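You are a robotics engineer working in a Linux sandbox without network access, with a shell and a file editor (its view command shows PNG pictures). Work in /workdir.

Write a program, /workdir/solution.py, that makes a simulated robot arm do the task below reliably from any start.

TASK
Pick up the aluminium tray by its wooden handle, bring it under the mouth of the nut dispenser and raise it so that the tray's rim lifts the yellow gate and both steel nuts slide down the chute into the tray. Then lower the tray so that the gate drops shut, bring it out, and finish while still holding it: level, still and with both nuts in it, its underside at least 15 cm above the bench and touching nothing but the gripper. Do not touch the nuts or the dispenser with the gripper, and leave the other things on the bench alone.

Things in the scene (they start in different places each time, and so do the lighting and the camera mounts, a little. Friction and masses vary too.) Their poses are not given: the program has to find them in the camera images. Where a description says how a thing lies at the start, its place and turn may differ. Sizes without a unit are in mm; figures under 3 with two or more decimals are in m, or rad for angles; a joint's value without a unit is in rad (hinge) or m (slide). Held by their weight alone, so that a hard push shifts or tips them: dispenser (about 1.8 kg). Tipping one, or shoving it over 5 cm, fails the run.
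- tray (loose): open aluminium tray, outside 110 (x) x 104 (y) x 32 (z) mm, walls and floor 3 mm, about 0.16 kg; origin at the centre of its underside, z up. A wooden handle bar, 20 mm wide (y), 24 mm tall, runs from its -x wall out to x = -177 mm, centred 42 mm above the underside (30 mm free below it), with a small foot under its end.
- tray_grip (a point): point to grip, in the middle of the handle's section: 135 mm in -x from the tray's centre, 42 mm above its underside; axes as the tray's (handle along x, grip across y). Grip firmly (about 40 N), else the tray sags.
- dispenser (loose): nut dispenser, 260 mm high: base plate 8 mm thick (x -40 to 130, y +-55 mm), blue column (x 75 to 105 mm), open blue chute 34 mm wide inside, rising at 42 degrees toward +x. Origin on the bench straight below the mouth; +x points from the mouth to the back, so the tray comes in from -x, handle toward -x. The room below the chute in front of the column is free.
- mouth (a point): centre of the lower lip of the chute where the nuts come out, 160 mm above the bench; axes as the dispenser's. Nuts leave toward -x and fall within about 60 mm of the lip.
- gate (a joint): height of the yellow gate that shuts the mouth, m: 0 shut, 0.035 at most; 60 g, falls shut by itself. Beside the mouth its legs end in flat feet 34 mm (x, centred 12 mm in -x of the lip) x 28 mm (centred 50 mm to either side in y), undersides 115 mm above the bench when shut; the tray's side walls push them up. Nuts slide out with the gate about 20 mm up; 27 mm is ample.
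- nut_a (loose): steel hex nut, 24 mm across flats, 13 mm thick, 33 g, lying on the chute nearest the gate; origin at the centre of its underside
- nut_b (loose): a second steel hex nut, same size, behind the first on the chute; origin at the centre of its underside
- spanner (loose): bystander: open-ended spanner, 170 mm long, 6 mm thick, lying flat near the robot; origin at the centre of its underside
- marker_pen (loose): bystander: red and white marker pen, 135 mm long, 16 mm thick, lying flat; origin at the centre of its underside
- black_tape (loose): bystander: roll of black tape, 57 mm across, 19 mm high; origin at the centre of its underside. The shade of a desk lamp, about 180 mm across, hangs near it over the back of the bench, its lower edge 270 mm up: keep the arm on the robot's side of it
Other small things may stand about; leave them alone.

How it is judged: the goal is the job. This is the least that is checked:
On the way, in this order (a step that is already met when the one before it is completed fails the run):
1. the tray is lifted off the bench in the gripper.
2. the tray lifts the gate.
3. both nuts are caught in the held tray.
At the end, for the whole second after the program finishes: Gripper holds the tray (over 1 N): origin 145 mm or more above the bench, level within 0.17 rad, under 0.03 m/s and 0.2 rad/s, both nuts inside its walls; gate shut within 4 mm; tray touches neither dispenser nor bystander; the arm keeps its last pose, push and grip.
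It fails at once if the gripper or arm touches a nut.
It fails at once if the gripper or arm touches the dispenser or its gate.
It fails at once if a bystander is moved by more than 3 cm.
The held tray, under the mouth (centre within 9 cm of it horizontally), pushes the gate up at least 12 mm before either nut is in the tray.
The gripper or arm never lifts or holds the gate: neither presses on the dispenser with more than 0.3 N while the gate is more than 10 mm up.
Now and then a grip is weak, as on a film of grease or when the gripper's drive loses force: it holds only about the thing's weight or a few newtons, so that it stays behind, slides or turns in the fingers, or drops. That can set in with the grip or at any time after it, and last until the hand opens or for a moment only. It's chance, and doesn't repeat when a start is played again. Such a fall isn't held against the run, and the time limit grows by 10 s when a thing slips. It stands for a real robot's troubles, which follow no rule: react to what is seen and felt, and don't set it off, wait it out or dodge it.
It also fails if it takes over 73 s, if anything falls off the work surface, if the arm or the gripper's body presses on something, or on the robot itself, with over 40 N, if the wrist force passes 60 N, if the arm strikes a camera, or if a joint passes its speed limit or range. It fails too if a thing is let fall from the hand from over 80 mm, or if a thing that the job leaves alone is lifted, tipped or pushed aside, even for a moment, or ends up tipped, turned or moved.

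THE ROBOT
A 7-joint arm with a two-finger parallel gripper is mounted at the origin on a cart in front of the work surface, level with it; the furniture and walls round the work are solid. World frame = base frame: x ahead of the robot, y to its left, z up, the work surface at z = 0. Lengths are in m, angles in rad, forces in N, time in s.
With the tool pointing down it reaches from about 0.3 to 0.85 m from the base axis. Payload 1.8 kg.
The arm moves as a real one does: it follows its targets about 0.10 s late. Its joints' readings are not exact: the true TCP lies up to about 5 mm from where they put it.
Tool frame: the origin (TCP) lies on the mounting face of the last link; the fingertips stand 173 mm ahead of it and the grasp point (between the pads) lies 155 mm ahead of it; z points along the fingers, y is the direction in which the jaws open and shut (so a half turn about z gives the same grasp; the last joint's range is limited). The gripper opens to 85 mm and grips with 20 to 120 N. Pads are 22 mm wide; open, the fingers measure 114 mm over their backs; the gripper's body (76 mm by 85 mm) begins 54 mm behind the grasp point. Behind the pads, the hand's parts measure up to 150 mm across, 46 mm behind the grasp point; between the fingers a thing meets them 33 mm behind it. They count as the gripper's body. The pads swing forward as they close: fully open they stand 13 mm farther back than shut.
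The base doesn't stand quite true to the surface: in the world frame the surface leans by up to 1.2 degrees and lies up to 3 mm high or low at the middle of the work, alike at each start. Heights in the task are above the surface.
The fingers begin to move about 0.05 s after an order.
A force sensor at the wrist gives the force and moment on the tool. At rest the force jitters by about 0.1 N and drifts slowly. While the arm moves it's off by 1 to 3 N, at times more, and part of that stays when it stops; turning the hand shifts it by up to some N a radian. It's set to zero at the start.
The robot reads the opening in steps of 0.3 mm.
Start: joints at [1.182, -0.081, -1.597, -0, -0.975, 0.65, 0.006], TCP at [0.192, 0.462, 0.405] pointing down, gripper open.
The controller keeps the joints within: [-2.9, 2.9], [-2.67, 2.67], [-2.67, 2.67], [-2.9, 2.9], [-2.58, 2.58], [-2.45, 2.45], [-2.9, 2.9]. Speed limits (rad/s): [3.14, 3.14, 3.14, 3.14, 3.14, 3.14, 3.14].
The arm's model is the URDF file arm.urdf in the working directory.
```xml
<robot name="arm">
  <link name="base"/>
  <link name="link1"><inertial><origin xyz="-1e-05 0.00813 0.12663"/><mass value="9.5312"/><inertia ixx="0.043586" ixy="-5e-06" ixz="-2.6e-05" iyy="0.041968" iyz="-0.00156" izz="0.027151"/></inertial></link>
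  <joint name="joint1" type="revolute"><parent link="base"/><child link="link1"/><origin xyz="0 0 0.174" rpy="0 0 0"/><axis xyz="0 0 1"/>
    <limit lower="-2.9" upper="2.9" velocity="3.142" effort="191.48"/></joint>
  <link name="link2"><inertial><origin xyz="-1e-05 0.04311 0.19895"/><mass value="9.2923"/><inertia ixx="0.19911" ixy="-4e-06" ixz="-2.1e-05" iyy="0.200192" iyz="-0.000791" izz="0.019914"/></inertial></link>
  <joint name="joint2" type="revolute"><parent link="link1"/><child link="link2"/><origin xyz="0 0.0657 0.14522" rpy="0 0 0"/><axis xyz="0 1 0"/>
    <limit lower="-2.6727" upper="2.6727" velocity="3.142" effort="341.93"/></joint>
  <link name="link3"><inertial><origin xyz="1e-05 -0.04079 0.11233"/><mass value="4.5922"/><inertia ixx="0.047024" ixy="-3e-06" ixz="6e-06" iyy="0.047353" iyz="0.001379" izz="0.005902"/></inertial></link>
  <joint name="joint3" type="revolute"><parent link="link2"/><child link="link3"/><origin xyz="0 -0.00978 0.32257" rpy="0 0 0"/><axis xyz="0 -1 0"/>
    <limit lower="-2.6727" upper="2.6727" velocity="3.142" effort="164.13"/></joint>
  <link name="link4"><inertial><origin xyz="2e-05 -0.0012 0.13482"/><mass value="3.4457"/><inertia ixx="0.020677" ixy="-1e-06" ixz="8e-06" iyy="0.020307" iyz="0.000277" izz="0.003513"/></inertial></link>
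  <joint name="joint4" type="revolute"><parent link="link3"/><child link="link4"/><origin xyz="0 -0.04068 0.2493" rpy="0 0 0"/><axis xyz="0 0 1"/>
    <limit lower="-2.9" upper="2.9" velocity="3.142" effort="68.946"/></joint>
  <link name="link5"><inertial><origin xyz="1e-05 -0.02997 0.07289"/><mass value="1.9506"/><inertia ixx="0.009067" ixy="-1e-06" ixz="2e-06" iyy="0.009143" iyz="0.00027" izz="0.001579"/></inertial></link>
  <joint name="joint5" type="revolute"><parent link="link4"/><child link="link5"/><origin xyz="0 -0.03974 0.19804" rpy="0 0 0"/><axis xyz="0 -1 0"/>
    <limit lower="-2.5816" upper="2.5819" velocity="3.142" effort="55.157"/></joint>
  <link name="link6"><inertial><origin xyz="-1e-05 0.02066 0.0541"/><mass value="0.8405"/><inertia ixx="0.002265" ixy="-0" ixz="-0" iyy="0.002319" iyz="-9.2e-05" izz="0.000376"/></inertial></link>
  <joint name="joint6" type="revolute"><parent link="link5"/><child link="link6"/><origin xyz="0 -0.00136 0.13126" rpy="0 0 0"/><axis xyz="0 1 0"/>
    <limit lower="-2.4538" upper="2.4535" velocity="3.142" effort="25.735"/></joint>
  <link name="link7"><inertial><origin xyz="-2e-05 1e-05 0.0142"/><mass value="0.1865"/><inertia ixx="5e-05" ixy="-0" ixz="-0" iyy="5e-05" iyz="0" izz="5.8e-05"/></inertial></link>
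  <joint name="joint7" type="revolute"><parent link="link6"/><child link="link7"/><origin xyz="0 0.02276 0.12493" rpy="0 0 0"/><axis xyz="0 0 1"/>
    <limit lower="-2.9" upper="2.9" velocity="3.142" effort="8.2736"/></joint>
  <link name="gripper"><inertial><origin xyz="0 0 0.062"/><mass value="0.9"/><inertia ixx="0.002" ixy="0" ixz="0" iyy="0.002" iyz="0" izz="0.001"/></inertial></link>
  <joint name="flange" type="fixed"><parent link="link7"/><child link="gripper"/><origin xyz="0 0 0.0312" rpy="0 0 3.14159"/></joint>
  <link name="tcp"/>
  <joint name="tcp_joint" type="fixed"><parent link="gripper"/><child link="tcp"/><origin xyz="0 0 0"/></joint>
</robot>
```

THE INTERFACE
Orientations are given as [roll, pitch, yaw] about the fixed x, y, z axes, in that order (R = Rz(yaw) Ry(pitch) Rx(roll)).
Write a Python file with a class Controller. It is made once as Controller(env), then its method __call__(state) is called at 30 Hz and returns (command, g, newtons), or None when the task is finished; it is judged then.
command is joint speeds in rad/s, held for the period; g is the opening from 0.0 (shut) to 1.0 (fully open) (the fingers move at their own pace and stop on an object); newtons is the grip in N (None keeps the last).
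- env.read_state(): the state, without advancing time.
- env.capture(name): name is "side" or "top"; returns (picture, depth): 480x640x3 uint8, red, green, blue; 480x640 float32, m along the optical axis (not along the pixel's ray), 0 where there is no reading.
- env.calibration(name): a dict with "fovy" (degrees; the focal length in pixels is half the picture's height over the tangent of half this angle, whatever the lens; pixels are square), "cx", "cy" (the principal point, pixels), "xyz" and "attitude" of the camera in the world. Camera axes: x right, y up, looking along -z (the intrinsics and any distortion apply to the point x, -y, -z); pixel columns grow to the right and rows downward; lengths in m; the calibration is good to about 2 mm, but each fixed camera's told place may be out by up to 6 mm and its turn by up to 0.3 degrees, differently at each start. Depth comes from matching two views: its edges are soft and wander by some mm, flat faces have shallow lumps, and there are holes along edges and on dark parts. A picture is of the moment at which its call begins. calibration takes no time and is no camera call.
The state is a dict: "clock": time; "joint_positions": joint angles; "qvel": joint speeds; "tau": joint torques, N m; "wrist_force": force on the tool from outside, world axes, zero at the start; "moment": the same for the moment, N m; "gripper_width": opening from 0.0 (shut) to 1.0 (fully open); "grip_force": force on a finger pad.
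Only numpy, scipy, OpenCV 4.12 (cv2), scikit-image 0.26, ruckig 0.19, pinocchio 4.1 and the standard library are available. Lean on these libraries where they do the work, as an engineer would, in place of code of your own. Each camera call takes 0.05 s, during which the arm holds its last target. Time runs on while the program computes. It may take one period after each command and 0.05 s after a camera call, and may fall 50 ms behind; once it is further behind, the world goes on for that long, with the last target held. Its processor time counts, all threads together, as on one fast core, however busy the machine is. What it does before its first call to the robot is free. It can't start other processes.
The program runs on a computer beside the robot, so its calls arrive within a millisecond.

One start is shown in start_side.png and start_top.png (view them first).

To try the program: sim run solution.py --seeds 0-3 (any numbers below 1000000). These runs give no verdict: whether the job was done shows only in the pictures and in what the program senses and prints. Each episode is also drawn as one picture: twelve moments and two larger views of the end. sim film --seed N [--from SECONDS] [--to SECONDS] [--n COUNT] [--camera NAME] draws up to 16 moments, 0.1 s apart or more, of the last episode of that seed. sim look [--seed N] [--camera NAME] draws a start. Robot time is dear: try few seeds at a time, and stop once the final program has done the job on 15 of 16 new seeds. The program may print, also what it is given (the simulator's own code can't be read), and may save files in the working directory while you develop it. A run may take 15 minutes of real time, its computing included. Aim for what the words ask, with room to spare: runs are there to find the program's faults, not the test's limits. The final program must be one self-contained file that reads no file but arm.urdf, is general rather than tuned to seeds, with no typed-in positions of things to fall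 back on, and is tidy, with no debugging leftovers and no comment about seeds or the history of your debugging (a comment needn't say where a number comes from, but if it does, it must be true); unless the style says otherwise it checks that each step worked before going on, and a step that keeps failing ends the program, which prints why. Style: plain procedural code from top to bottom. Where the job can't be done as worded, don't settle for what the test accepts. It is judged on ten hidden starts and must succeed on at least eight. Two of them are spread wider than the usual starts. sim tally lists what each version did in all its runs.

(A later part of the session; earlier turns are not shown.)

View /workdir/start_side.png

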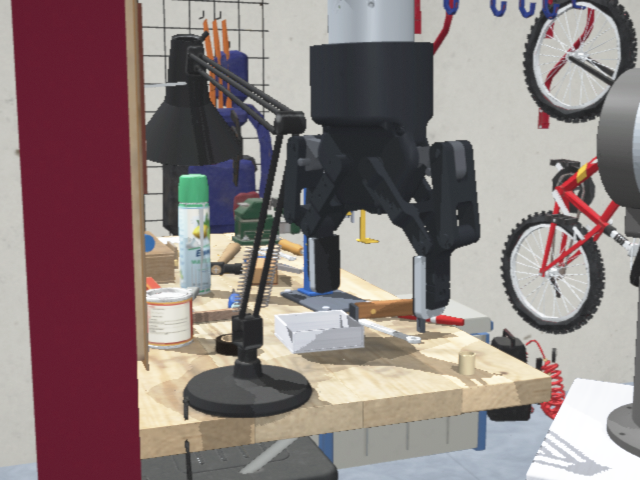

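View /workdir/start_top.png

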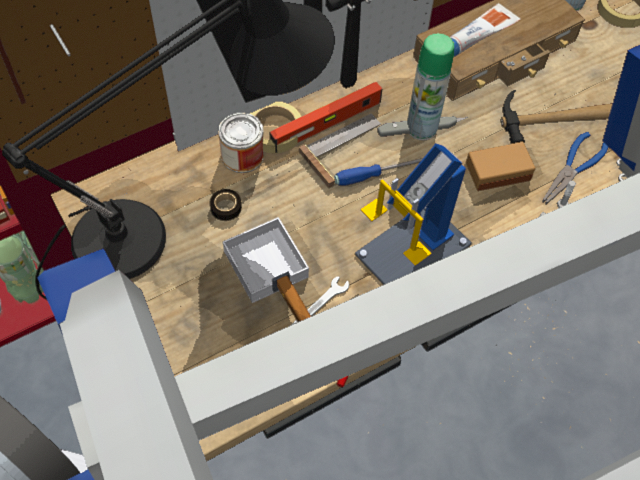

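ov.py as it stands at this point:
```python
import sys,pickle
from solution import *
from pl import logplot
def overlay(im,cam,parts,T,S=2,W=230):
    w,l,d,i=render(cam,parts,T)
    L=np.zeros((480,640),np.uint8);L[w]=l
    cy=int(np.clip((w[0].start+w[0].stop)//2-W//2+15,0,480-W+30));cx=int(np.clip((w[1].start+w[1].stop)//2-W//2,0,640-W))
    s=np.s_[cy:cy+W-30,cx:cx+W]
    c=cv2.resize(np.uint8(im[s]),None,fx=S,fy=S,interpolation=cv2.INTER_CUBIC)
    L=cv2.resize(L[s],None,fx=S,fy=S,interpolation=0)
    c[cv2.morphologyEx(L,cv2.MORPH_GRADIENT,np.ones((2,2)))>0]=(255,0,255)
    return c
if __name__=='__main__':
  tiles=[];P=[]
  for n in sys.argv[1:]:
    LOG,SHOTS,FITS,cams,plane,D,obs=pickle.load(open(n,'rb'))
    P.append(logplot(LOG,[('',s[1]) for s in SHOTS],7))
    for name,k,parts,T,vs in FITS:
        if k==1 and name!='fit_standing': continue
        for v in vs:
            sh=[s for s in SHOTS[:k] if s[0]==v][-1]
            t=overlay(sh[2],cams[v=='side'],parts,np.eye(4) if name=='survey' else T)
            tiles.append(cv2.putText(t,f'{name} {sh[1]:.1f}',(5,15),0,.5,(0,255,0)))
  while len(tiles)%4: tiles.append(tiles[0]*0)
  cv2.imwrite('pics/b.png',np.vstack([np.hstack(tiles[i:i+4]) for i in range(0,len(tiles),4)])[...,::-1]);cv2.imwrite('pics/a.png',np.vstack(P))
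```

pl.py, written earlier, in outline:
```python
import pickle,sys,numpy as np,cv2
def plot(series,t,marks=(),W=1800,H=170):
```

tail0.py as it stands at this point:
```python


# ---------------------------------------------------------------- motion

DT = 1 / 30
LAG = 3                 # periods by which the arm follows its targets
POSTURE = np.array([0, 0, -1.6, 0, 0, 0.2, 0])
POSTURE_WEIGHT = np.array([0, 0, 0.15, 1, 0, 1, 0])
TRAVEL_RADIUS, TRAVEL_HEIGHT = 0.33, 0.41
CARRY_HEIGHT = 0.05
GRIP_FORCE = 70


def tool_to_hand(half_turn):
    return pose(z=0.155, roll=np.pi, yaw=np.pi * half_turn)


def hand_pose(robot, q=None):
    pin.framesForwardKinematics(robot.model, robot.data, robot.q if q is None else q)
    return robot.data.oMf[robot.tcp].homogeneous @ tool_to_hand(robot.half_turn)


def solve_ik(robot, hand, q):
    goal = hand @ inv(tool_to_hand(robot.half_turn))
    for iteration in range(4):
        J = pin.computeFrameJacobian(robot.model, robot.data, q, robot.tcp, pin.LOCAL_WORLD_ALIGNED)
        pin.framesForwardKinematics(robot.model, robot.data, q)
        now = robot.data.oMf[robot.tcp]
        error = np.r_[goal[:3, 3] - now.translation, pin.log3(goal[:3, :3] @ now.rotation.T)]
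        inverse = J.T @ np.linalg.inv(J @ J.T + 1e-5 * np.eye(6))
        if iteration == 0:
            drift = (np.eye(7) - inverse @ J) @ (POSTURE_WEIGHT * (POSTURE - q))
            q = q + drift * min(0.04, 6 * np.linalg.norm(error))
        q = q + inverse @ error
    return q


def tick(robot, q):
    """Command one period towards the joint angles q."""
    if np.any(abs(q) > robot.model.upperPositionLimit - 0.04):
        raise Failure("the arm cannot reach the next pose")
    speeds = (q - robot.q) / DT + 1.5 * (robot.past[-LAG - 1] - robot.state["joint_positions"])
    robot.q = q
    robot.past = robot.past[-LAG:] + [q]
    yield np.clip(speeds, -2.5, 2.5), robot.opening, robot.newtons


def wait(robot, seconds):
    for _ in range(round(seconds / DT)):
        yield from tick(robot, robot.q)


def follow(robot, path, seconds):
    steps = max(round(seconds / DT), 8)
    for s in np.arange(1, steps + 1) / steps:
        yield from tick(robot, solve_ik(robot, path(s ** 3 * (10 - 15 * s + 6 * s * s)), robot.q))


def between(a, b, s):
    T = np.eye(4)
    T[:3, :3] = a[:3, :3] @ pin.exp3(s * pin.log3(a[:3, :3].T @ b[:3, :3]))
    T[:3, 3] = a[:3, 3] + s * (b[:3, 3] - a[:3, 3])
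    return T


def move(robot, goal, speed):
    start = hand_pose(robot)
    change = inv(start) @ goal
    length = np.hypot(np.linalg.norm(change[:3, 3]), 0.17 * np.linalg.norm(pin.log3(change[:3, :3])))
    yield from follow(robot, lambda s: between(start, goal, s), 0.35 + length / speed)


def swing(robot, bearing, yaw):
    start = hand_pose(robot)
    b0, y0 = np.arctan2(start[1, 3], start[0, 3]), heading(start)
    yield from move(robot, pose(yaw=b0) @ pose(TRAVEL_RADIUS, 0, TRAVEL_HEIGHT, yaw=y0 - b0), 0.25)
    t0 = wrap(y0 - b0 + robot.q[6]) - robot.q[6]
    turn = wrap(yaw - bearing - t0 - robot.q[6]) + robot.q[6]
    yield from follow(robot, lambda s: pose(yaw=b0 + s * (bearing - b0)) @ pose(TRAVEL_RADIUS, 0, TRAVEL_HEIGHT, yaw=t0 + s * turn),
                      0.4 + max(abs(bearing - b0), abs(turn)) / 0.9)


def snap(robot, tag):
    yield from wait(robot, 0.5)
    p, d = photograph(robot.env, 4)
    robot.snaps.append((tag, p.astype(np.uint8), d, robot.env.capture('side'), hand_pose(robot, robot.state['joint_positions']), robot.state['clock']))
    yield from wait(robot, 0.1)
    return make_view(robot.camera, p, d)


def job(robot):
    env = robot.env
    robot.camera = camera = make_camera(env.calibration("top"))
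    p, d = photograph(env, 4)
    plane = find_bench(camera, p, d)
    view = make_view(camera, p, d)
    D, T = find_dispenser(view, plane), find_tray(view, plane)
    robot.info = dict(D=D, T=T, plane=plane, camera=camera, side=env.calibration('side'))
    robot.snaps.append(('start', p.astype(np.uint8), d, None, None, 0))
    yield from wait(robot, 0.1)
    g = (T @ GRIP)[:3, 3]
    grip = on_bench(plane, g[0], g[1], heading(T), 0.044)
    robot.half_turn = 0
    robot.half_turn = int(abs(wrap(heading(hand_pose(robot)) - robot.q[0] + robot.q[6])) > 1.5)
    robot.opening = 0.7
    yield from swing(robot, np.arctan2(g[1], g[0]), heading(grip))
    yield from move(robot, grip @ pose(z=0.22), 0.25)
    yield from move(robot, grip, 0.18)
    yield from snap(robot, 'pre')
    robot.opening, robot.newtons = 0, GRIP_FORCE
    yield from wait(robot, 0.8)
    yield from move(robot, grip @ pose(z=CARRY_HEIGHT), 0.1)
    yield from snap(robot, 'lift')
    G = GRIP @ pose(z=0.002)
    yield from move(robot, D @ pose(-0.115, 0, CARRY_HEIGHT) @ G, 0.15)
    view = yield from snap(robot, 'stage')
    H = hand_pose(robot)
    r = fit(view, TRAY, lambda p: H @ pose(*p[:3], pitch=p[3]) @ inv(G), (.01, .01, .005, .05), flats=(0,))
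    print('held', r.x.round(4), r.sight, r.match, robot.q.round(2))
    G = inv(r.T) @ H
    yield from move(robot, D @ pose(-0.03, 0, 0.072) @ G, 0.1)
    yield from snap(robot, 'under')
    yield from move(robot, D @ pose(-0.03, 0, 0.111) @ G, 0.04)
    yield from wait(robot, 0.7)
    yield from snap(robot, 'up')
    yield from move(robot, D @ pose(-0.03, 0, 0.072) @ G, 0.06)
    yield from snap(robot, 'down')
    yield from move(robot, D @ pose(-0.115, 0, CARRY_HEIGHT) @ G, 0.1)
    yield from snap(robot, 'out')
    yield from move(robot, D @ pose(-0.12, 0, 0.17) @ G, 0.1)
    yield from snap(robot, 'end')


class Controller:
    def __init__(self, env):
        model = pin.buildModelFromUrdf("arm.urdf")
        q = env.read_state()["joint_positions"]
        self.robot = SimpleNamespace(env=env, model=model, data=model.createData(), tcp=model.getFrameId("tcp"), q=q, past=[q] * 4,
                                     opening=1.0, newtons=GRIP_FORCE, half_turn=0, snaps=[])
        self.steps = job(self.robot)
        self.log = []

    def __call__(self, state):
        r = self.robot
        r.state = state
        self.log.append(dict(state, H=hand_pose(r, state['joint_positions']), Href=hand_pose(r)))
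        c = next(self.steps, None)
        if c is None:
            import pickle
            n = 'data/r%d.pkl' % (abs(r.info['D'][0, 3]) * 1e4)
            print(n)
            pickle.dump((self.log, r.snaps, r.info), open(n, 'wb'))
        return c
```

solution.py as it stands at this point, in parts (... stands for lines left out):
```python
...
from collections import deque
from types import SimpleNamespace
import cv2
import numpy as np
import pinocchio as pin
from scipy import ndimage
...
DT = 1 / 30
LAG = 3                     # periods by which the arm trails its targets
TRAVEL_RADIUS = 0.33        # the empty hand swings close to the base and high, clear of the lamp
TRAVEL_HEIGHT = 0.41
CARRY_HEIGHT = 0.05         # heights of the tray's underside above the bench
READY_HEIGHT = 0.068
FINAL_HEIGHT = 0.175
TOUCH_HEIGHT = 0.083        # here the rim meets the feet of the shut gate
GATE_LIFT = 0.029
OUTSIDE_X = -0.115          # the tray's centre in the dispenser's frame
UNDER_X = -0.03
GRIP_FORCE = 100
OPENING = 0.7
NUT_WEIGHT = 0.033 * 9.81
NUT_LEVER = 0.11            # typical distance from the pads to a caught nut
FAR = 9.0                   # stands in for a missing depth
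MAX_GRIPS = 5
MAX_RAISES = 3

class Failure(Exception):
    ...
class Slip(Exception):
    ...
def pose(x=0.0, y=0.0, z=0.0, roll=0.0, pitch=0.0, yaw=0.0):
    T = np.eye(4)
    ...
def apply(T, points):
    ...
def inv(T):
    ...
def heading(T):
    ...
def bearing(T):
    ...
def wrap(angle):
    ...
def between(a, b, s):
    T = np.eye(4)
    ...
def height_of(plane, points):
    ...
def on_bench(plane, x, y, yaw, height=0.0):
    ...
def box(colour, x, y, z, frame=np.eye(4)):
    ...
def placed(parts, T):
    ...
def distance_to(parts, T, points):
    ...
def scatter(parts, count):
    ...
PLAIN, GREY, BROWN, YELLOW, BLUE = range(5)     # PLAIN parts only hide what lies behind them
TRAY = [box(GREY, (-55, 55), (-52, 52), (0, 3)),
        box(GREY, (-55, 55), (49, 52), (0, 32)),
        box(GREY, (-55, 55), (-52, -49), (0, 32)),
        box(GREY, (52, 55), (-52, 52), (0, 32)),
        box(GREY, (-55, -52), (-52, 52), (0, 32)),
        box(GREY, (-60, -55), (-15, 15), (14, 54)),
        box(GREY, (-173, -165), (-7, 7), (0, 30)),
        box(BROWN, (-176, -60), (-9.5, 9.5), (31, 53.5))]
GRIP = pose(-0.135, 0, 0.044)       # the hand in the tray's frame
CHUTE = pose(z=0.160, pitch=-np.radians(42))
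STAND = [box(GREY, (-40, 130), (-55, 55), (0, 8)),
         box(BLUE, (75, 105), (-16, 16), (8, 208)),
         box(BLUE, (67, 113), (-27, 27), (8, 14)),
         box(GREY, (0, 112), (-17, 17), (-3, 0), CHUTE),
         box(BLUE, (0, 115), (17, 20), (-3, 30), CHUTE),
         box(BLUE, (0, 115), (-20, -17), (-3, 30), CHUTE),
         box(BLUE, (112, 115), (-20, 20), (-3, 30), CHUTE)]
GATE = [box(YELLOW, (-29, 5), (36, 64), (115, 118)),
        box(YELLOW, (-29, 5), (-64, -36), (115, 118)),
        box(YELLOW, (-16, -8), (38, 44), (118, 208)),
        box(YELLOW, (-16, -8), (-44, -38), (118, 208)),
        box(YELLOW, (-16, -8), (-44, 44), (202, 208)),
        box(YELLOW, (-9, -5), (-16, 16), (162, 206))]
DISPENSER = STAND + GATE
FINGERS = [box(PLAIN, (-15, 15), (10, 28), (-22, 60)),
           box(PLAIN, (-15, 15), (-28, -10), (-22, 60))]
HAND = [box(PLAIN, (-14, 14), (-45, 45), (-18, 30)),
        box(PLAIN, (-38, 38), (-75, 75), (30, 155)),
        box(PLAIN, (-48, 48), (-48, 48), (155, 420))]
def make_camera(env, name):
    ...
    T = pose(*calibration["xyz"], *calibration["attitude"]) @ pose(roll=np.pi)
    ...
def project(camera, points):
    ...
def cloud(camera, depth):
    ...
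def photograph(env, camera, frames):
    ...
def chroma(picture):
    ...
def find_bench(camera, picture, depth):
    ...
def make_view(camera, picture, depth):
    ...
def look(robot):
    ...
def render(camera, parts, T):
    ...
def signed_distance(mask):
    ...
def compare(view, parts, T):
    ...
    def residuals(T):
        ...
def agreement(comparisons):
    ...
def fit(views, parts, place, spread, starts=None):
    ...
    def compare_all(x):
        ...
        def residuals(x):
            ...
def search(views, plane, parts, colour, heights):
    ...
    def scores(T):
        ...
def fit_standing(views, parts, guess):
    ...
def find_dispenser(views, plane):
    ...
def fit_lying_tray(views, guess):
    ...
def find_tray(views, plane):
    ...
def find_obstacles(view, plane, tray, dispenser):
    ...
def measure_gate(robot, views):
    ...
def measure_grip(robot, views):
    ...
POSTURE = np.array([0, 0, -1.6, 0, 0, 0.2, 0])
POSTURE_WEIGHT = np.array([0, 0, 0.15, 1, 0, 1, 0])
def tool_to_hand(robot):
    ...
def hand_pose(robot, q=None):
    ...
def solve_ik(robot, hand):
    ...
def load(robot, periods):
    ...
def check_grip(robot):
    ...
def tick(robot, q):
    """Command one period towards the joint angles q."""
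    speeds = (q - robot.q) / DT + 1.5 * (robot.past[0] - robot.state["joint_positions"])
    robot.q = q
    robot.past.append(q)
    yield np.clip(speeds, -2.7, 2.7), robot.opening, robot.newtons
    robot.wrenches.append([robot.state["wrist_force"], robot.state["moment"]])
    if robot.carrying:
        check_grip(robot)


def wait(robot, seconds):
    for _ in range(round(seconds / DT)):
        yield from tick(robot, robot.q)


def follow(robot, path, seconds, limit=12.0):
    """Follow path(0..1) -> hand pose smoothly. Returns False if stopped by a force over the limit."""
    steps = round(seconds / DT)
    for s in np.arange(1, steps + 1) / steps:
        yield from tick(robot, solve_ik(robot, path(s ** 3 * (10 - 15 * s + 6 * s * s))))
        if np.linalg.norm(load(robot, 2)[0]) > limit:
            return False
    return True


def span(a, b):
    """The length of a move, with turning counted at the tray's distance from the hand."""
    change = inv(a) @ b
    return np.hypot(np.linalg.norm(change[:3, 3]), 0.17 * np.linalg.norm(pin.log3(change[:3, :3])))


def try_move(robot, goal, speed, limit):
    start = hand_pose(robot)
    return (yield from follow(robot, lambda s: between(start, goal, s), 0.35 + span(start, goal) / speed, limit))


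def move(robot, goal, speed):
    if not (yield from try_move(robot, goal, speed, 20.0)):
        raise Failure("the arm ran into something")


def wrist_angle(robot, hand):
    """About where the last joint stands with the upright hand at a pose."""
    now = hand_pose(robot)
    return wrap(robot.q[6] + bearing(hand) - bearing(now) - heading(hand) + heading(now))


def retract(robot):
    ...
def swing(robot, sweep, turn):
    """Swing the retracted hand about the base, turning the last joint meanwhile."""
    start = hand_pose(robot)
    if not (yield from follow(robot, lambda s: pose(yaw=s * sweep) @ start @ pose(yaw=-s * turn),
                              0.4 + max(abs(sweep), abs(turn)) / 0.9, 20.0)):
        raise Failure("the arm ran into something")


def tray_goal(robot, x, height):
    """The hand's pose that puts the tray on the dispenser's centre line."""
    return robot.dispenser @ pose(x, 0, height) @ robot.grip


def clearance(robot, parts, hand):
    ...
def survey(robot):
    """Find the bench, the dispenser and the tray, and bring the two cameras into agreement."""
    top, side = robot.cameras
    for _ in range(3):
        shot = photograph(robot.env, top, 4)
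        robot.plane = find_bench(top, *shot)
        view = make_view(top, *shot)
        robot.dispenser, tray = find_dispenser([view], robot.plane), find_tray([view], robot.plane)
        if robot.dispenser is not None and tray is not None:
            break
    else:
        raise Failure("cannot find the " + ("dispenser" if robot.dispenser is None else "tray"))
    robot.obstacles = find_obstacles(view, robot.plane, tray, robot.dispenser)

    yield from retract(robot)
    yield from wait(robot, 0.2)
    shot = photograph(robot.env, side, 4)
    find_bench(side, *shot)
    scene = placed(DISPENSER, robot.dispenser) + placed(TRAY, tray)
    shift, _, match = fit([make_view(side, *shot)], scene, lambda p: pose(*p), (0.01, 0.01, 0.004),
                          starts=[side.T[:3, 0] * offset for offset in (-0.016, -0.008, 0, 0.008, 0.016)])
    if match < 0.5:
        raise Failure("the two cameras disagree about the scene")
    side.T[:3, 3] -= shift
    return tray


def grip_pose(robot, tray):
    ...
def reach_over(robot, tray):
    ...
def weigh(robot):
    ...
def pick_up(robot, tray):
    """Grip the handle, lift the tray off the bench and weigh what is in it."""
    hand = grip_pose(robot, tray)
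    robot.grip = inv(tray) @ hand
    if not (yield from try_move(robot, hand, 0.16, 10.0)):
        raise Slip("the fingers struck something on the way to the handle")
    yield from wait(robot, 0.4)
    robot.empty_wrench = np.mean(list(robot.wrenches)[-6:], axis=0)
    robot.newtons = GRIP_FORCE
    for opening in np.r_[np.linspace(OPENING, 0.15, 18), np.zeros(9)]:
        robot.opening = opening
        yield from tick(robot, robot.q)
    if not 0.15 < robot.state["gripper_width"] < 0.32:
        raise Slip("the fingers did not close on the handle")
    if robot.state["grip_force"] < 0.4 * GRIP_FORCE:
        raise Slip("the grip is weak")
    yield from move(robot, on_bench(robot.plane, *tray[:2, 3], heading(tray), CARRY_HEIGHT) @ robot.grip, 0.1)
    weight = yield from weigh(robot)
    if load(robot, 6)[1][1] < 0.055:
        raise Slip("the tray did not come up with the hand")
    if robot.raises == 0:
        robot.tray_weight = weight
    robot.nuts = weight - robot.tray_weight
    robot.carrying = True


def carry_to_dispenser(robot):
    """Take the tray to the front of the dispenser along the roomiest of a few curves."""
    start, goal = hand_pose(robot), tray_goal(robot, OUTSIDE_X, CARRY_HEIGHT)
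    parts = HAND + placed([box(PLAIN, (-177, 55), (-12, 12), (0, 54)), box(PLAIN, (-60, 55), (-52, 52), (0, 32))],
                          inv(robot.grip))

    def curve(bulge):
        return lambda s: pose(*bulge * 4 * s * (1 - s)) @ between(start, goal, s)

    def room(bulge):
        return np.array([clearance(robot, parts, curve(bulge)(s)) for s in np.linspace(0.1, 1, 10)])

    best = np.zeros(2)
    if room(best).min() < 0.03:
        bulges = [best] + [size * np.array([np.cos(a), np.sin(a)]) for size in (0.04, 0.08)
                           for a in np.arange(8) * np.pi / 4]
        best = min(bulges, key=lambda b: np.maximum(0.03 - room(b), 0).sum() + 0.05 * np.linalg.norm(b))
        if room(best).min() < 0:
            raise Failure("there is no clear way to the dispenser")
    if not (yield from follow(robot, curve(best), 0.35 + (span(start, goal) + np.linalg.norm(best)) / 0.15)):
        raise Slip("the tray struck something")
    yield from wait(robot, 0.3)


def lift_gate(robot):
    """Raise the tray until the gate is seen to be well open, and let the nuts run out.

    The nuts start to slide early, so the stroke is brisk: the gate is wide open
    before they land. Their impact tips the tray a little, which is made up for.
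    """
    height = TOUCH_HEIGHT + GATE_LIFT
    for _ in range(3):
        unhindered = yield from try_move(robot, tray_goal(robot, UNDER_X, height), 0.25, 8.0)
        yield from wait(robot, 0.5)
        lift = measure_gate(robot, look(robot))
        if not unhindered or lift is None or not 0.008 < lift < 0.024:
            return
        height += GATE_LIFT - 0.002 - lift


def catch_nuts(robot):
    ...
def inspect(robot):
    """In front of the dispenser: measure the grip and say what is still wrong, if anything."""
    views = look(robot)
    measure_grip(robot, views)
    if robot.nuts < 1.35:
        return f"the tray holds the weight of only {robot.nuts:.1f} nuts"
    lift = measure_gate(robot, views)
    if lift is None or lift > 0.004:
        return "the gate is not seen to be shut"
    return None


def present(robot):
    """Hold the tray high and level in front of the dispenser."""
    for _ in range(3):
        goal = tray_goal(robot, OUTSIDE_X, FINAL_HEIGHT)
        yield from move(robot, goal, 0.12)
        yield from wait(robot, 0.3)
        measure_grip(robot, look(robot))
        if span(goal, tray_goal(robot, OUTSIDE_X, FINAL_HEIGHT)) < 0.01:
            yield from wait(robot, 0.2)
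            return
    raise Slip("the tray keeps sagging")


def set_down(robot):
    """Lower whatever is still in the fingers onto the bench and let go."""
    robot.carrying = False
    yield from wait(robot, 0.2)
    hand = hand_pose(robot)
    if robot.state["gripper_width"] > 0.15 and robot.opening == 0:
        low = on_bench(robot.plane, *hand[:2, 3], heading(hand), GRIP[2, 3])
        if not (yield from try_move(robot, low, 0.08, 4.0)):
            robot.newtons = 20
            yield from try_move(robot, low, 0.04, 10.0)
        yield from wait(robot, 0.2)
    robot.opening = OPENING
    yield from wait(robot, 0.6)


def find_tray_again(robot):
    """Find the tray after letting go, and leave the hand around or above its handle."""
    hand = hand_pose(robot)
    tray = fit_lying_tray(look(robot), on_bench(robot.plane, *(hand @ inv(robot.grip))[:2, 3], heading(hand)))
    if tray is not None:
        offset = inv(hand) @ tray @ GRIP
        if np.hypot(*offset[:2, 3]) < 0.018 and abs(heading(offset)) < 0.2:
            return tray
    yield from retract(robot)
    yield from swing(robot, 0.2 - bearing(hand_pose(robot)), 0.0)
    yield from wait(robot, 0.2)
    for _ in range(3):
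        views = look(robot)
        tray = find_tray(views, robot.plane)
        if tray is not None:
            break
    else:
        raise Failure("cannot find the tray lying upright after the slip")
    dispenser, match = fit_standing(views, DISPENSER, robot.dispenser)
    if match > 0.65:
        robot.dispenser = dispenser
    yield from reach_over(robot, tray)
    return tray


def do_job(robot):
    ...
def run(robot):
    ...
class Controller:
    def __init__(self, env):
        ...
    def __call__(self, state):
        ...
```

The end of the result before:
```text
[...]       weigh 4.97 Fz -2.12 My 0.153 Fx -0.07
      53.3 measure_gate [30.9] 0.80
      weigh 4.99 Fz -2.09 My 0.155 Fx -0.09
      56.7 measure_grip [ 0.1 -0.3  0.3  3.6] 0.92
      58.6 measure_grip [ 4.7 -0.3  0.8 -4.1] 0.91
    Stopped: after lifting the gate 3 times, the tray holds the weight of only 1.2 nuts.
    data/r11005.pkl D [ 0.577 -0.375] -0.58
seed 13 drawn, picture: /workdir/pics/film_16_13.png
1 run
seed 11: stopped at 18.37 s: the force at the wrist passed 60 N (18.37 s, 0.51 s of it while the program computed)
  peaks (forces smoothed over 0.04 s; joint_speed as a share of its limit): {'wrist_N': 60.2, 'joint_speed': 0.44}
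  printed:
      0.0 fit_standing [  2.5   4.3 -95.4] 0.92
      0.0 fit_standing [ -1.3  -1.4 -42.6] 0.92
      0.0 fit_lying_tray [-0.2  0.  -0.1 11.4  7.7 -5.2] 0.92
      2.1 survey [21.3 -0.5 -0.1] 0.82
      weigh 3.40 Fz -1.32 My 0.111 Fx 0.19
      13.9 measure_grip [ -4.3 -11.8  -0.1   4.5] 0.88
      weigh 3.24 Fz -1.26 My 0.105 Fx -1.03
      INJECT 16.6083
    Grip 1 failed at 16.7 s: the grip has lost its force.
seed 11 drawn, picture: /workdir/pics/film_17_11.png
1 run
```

```bash
cd /workdir; sim film --seed 12 --from 11.4 --to 12.5 --n 12 --camera side; sim film --seed 13 --from 26.8 --to 30.5 --n 16 --camera side; python ov.py data/r11005.pkl;  python -c "
import cv2,numpy as np
b=cv2.imread('pics/b.png');print(b.shape);cv2.imwrite('pics/b.png',b[1200:2800])"; ls -t pics | head -4
```

View /workdir/pics/b.png

View /workdir/pics/a.png

```text
picture: /workdir/pics/part_1_12.png
picture: /workdir/pics/part_2_13.png
(4000, 1840, 3)
b.png
a.png
part_2_13.png
part_1_12.png
```

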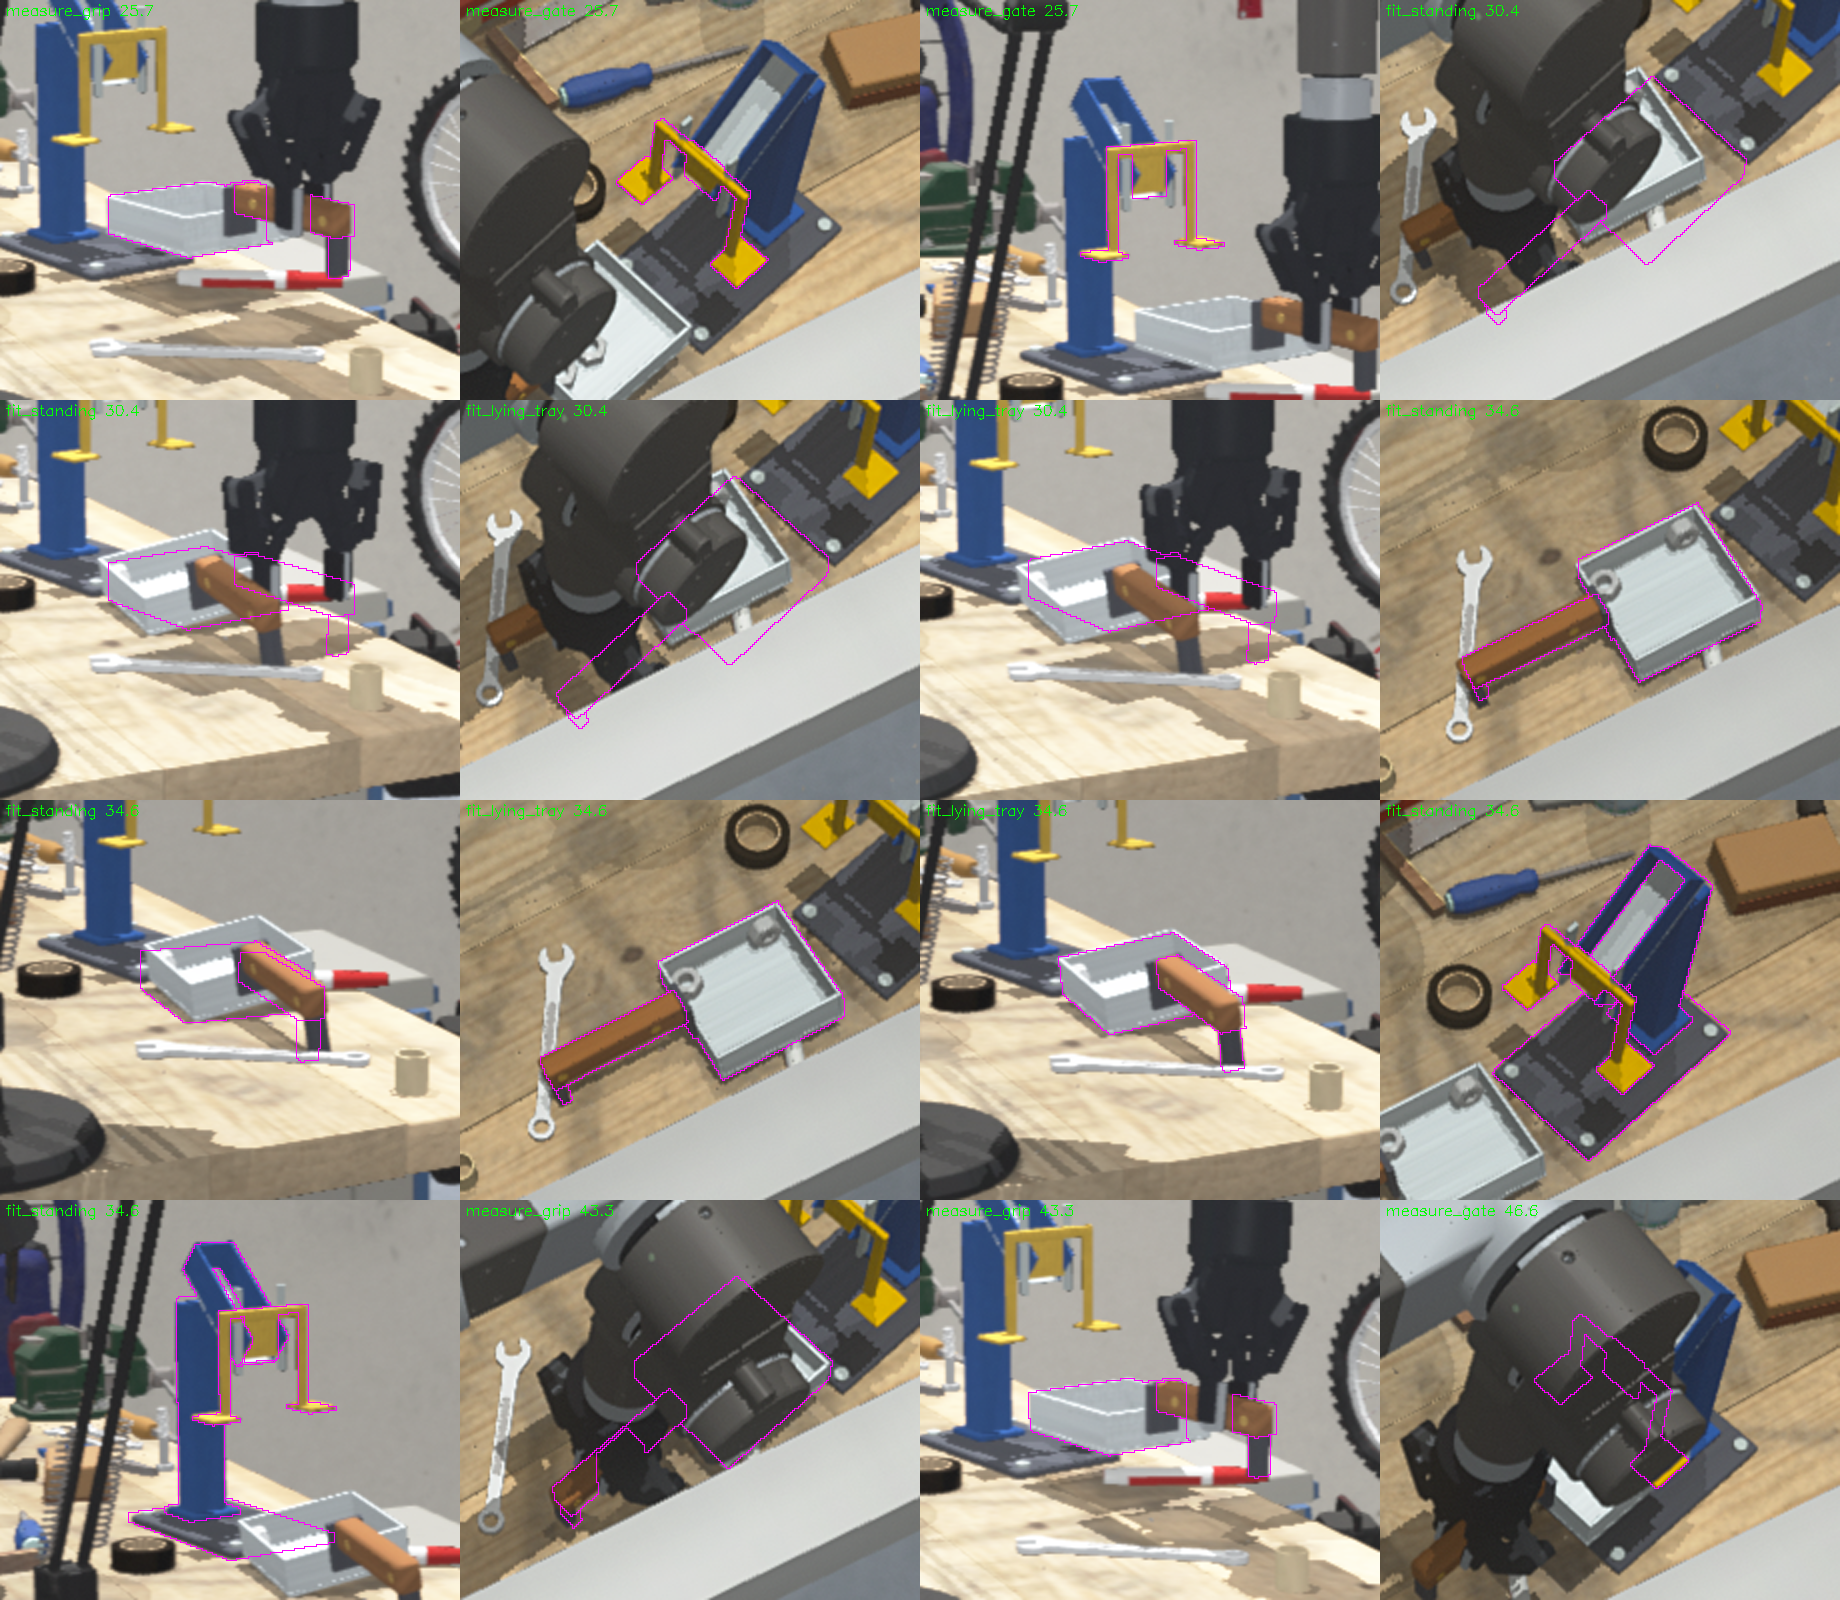

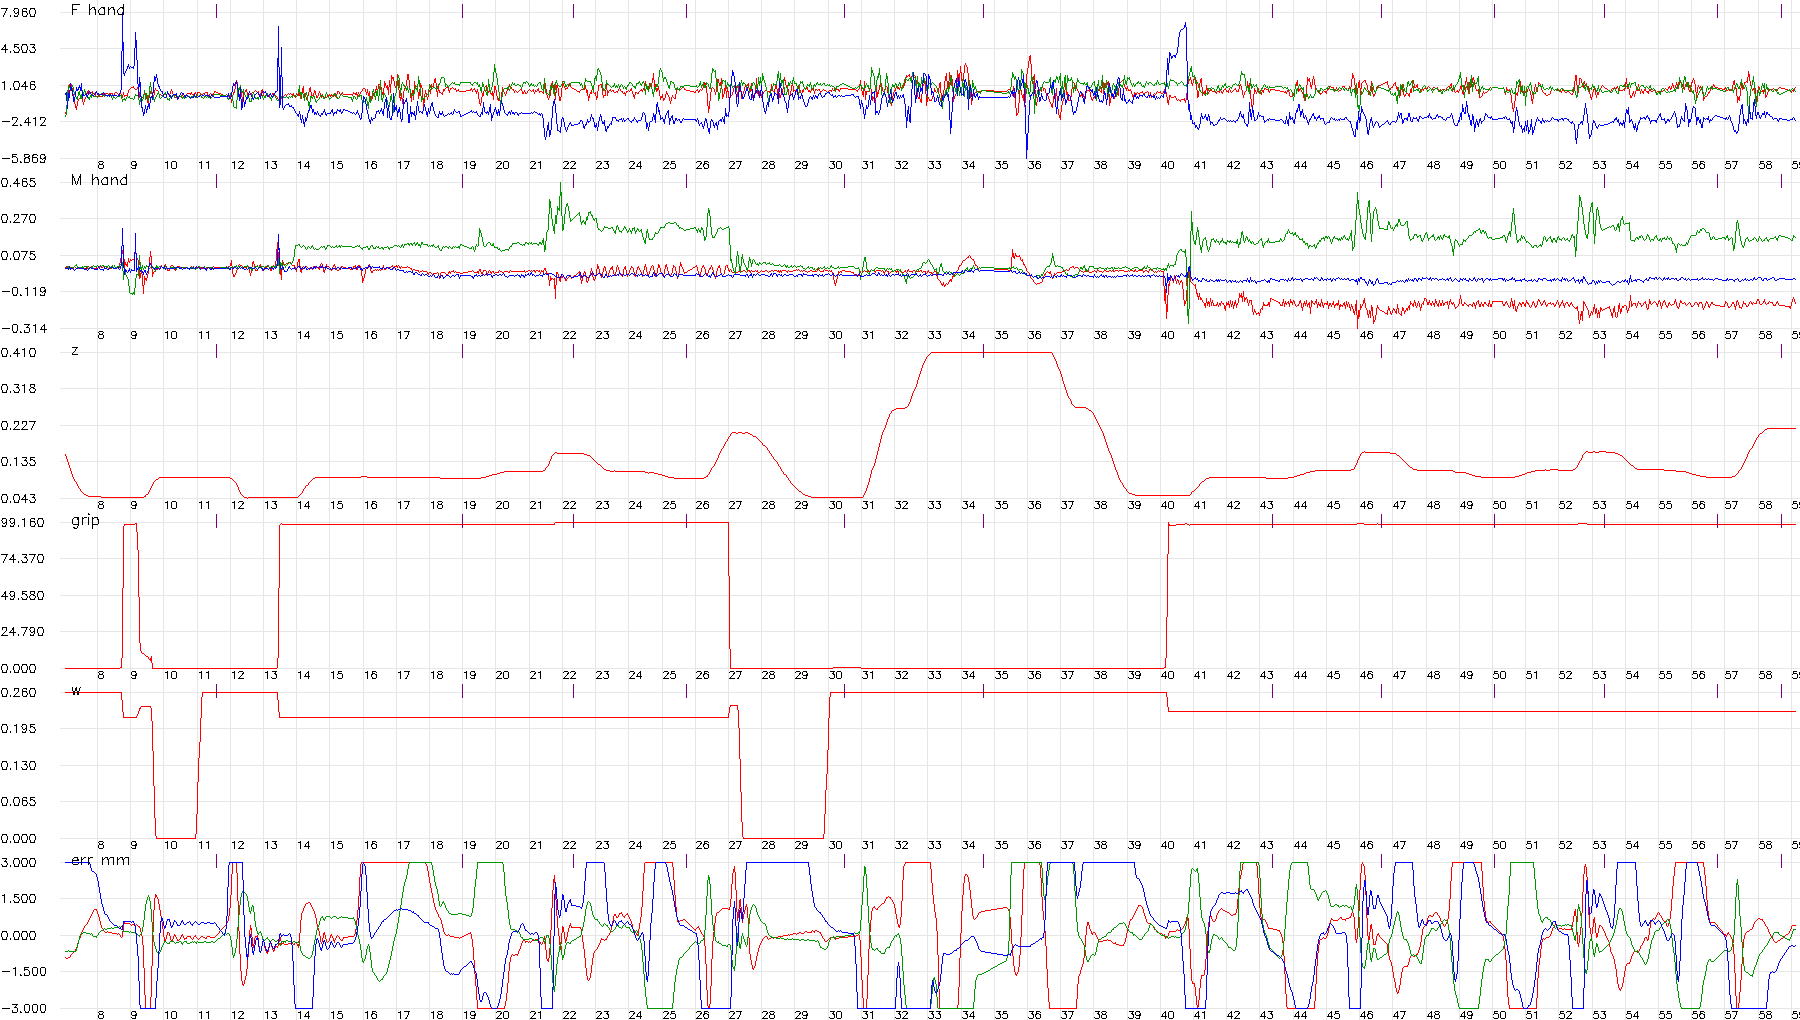

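```bash
cd /workdir; python - <<'E'
s=open('solution.py').read()
def rep(a,b):
    global s
    assert s.count(a)==1,a
    s=s.replace(a,b)
def sect(a,b,t):
    global s
    i=s.index(a);j=s.index(b,i);s=s[:i]+t+s[j:]
rep("FAR = 9.0 ","TILT_MOMENT = 1.1           # N m per rad by which tilting the hand shifts the wrist's reading\nFAR = 9.0 ")
rep('''    robot.wrenches.append([robot.state["wrist_force"], robot.state["moment"]])
''','''    tilt = np.cross(hand_pose(robot, robot.state["joint_positions"])[:3, 2], [0, 0, 1])
    robot.wrenches.append([robot.state["wrist_force"], robot.state["moment"] - TILT_MOMENT * tilt])
''')
sect("def follow(","def span",'''def follow(robot, path, seconds):
    """Follow path(0..1) -> hand pose smoothly; back off and give up on meeting resistance."""
    steps = round(seconds / DT)
    for s in np.arange(1, steps + 1) / steps:
        yield from tick(robot, solve_ik(robot, path(s ** 3 * (10 - 15 * s + 6 * s * s))))
        if np.linalg.norm(load(robot, 2)[0]) > FORCE_LIMIT:
            for q in list(robot.past)[-2::-1]:
                yield from tick(robot, q)
            if robot.carrying:
                raise Slip("the tray struck something")
            raise Failure("the arm ran into something")


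''')
sect("def try_move","def wrist_angle",'''def move(robot, goal, speed):
    start = hand_pose(robot)
    yield from follow(robot, lambda s: between(start, goal, s), 0.35 + span(start, goal) / speed)


''')
sect("    if not (yield from follow(robot, lambda s: pose(yaw=s * sweep)","def tray_goal",'''    yield from follow(robot, lambda s: pose(yaw=s * sweep) @ start @ pose(yaw=-s * turn),
                      0.4 + max(abs(sweep), abs(turn)) / 0.9)


''')
rep("OPENING = 0.7","FORCE_LIMIT = 18\nOPENING = 0.7")
sect("    robot.grip = inv(tray) @ hand\n    if not","    yield from wait(robot, 0.4)",'''    # The jaws square the handle up in all but pitch.
    relative = inv(tray) @ hand
    robot.grip = pose(relative[0, 3], 0, relative[2, 3], pitch=relative[0, 2])
    yield from move(robot, hand, 0.16)
''')
rep("on_bench(robot.plane, *tray[:2, 3], heading(tray), CARRY_HEIGHT) @ robot.grip, 0.1)","hand @ pose(z=CARRY_HEIGHT), 0.1)")
sect("    if not (yield from follow(robot, curve(best)","    yield from wait(robot, 0.3)",'''    yield from follow(robot, curve(best), 0.35 + (span(start, goal) + np.linalg.norm(best)) / 0.15)
''')
rep("unhindered = yield from try_move(robot, tray_goal(robot, UNDER_X, height), 0.25, 8.0)","yield from move(robot, tray_goal(robot, UNDER_X, height), 0.25)")
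rep("if not unhindered or lift is None","if lift is None")
sect("def set_down","def find_tray_again",'''def set_down(robot):
    """Lower whatever is still in the fingers until it rests on something, and let go."""
    robot.carrying = False
    yield from wait(robot, 0.3)
    hand, speed = hand_pose(robot), 0.0
    while robot.state["gripper_width"] > 0.15:
        gap = height_of(robot.plane, hand[:3, 3]) - GRIP[2, 3]
        support = load(robot, 2)[0][2]
        if gap < 0.003 or support > 7:
            break
        if gap < 0.045 or support > 3:
            robot.newtons = 20      # lets the bench turn a tipped tray level again
        speed = min(speed + 0.01, 0.12, 0.018 + 2 * max(gap - 0.035, 0))
        hand = pose(z=-speed * DT) @ hand
        yield from tick(robot, solve_ik(robot, hand))
    robot.opening = OPENING
    yield from wait(robot, 0.7)


''')
rep("for offset in (-0.016, -0.008, 0, 0.008, 0.016)","for offset in np.linspace(-0.028, 0.028, 9)")
open('solution.py','w').write(s)
E
cat > vel.py <<'E'
import pickle,sys
from solution import *
from pl import plot
m=pin.buildModelFromUrdf('arm.urdf');d=m.createData();P=[]
for n in sys.argv[3:]:
    L=[l for l in pickle.load(open(n,'rb'))[0] if float(sys.argv[1])<l['clock']<float(sys.argv[2])]
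    V=np.array([pin.computeFrameJacobian(m,d,l['joint_positions'],m.getFrameId('tcp'),pin.LOCAL_WORLD_ALIGNED)@l['qvel'] for l in L])
    P.append(plot([('v',V[:,:3]),('w',V[:,3:]),('M',[l['H'][:3,:3].T@l['moment'] for l in L]),('z',[l['H'][2,3] for l in L])],np.array([l['clock'] for l in L])))
cv2.imwrite('pics/a.png',np.vstack(P))
E
python vel.py 20.5 27 data/r11005.pkl; python - <<'E'
import pickle,numpy as np
L=pickle.load(open('/workdir/data/r11005.pkl','rb'))[0]
for l in L:
    if 21.2<l['clock']<22: R=l['H'][:3,:3];print('%.2f z %.4f'%(l['clock'],l['H'][2,3]),(R.T@l['wrist_force']).round(1),(R.T@l['moment']).round(2),round(l['grip_force'],1))
E
```

View /workdir/pics/a.png

```text
21.23 z 0.1106 [ 0.5  0.9 -1.6] [-0.01  0.14 -0.04] 97.4
21.27 z 0.1106 [ 0.7  1.2 -1.7] [-0.01  0.13 -0.03] 97.4
21.30 z 0.1106 [ 0.3  1.3 -1.6] [-0.01  0.14 -0.03] 97.4
21.33 z 0.1106 [ 0.5  1.2 -1.9] [-0.02  0.14 -0.03] 97.4
21.37 z 0.1107 [ 0.4  0.8 -1.7] [-0.01  0.13 -0.03] 97.4
21.40 z 0.1110 [ 0.4  0.6 -1.8] [-0.01  0.15 -0.04] 97.4
21.43 z 0.1117 [ 0.2  0.5 -2.4] [-0.02  0.17 -0.02] 97.4
21.47 z 0.1131 [ 1.1  1.7 -3.6] [ 0.01  0.09 -0.03] 97.4
21.50 z 0.1159 [ 1.2  0.3 -4.2] [ 0.    0.1  -0.02] 97.4
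21.53 z 0.1202 [ 0.3  0.3 -3.6] [-0.02  0.19 -0.03] 97.4
21.57 z 0.1257 [-0.3  0.2 -2.5] [-0.02  0.22 -0.04] 97.4
21.60 z 0.1319 [-0.1  0.1 -3.8] [-0.09  0.37 -0.02] 97.5
21.63 z 0.1381 [ 0.2  1.  -3.5] [-0.04  0.35 -0.02] 97.5
21.67 z 0.1440 [ 1.   0.7 -2.9] [-0.05  0.3  -0.03] 97.5
21.70 z 0.1491 [ 1.4  1.2 -1.3] [-0.05  0.24 -0.03] 97.5
21.73 z 0.1531 [ 0.8  0.5 -0.6] [-0.05  0.22 -0.03] 97.5
21.77 z 0.1557 [ 1.1  0.  -0.3] [-0.05  0.19 -0.04] 97.5
21.80 z 0.1567 [-0.3  1.1 -1.2] [-0.16  0.29 -0.04] 98.6
21.83 z 0.1563 [ 0.9  1.5 -2. ] [-0.02  0.24 -0.04] 98.8
21.87 z 0.1556 [ 1.2  1.1 -3.3] [-0.02  0.33 -0.05] 98.8
21.90 z 0.1552 [-0.5  0.9 -3.3] [-0.06  0.31 -0.04] 99.0
21.93 z 0.1553 [-0.4  0.9 -3.4] [-0.07  0.46 -0.05] 98.9
21.97 z 0.1557 [ 0.2  1.  -2.4] [-0.03  0.37 -0.03] 98.9
```

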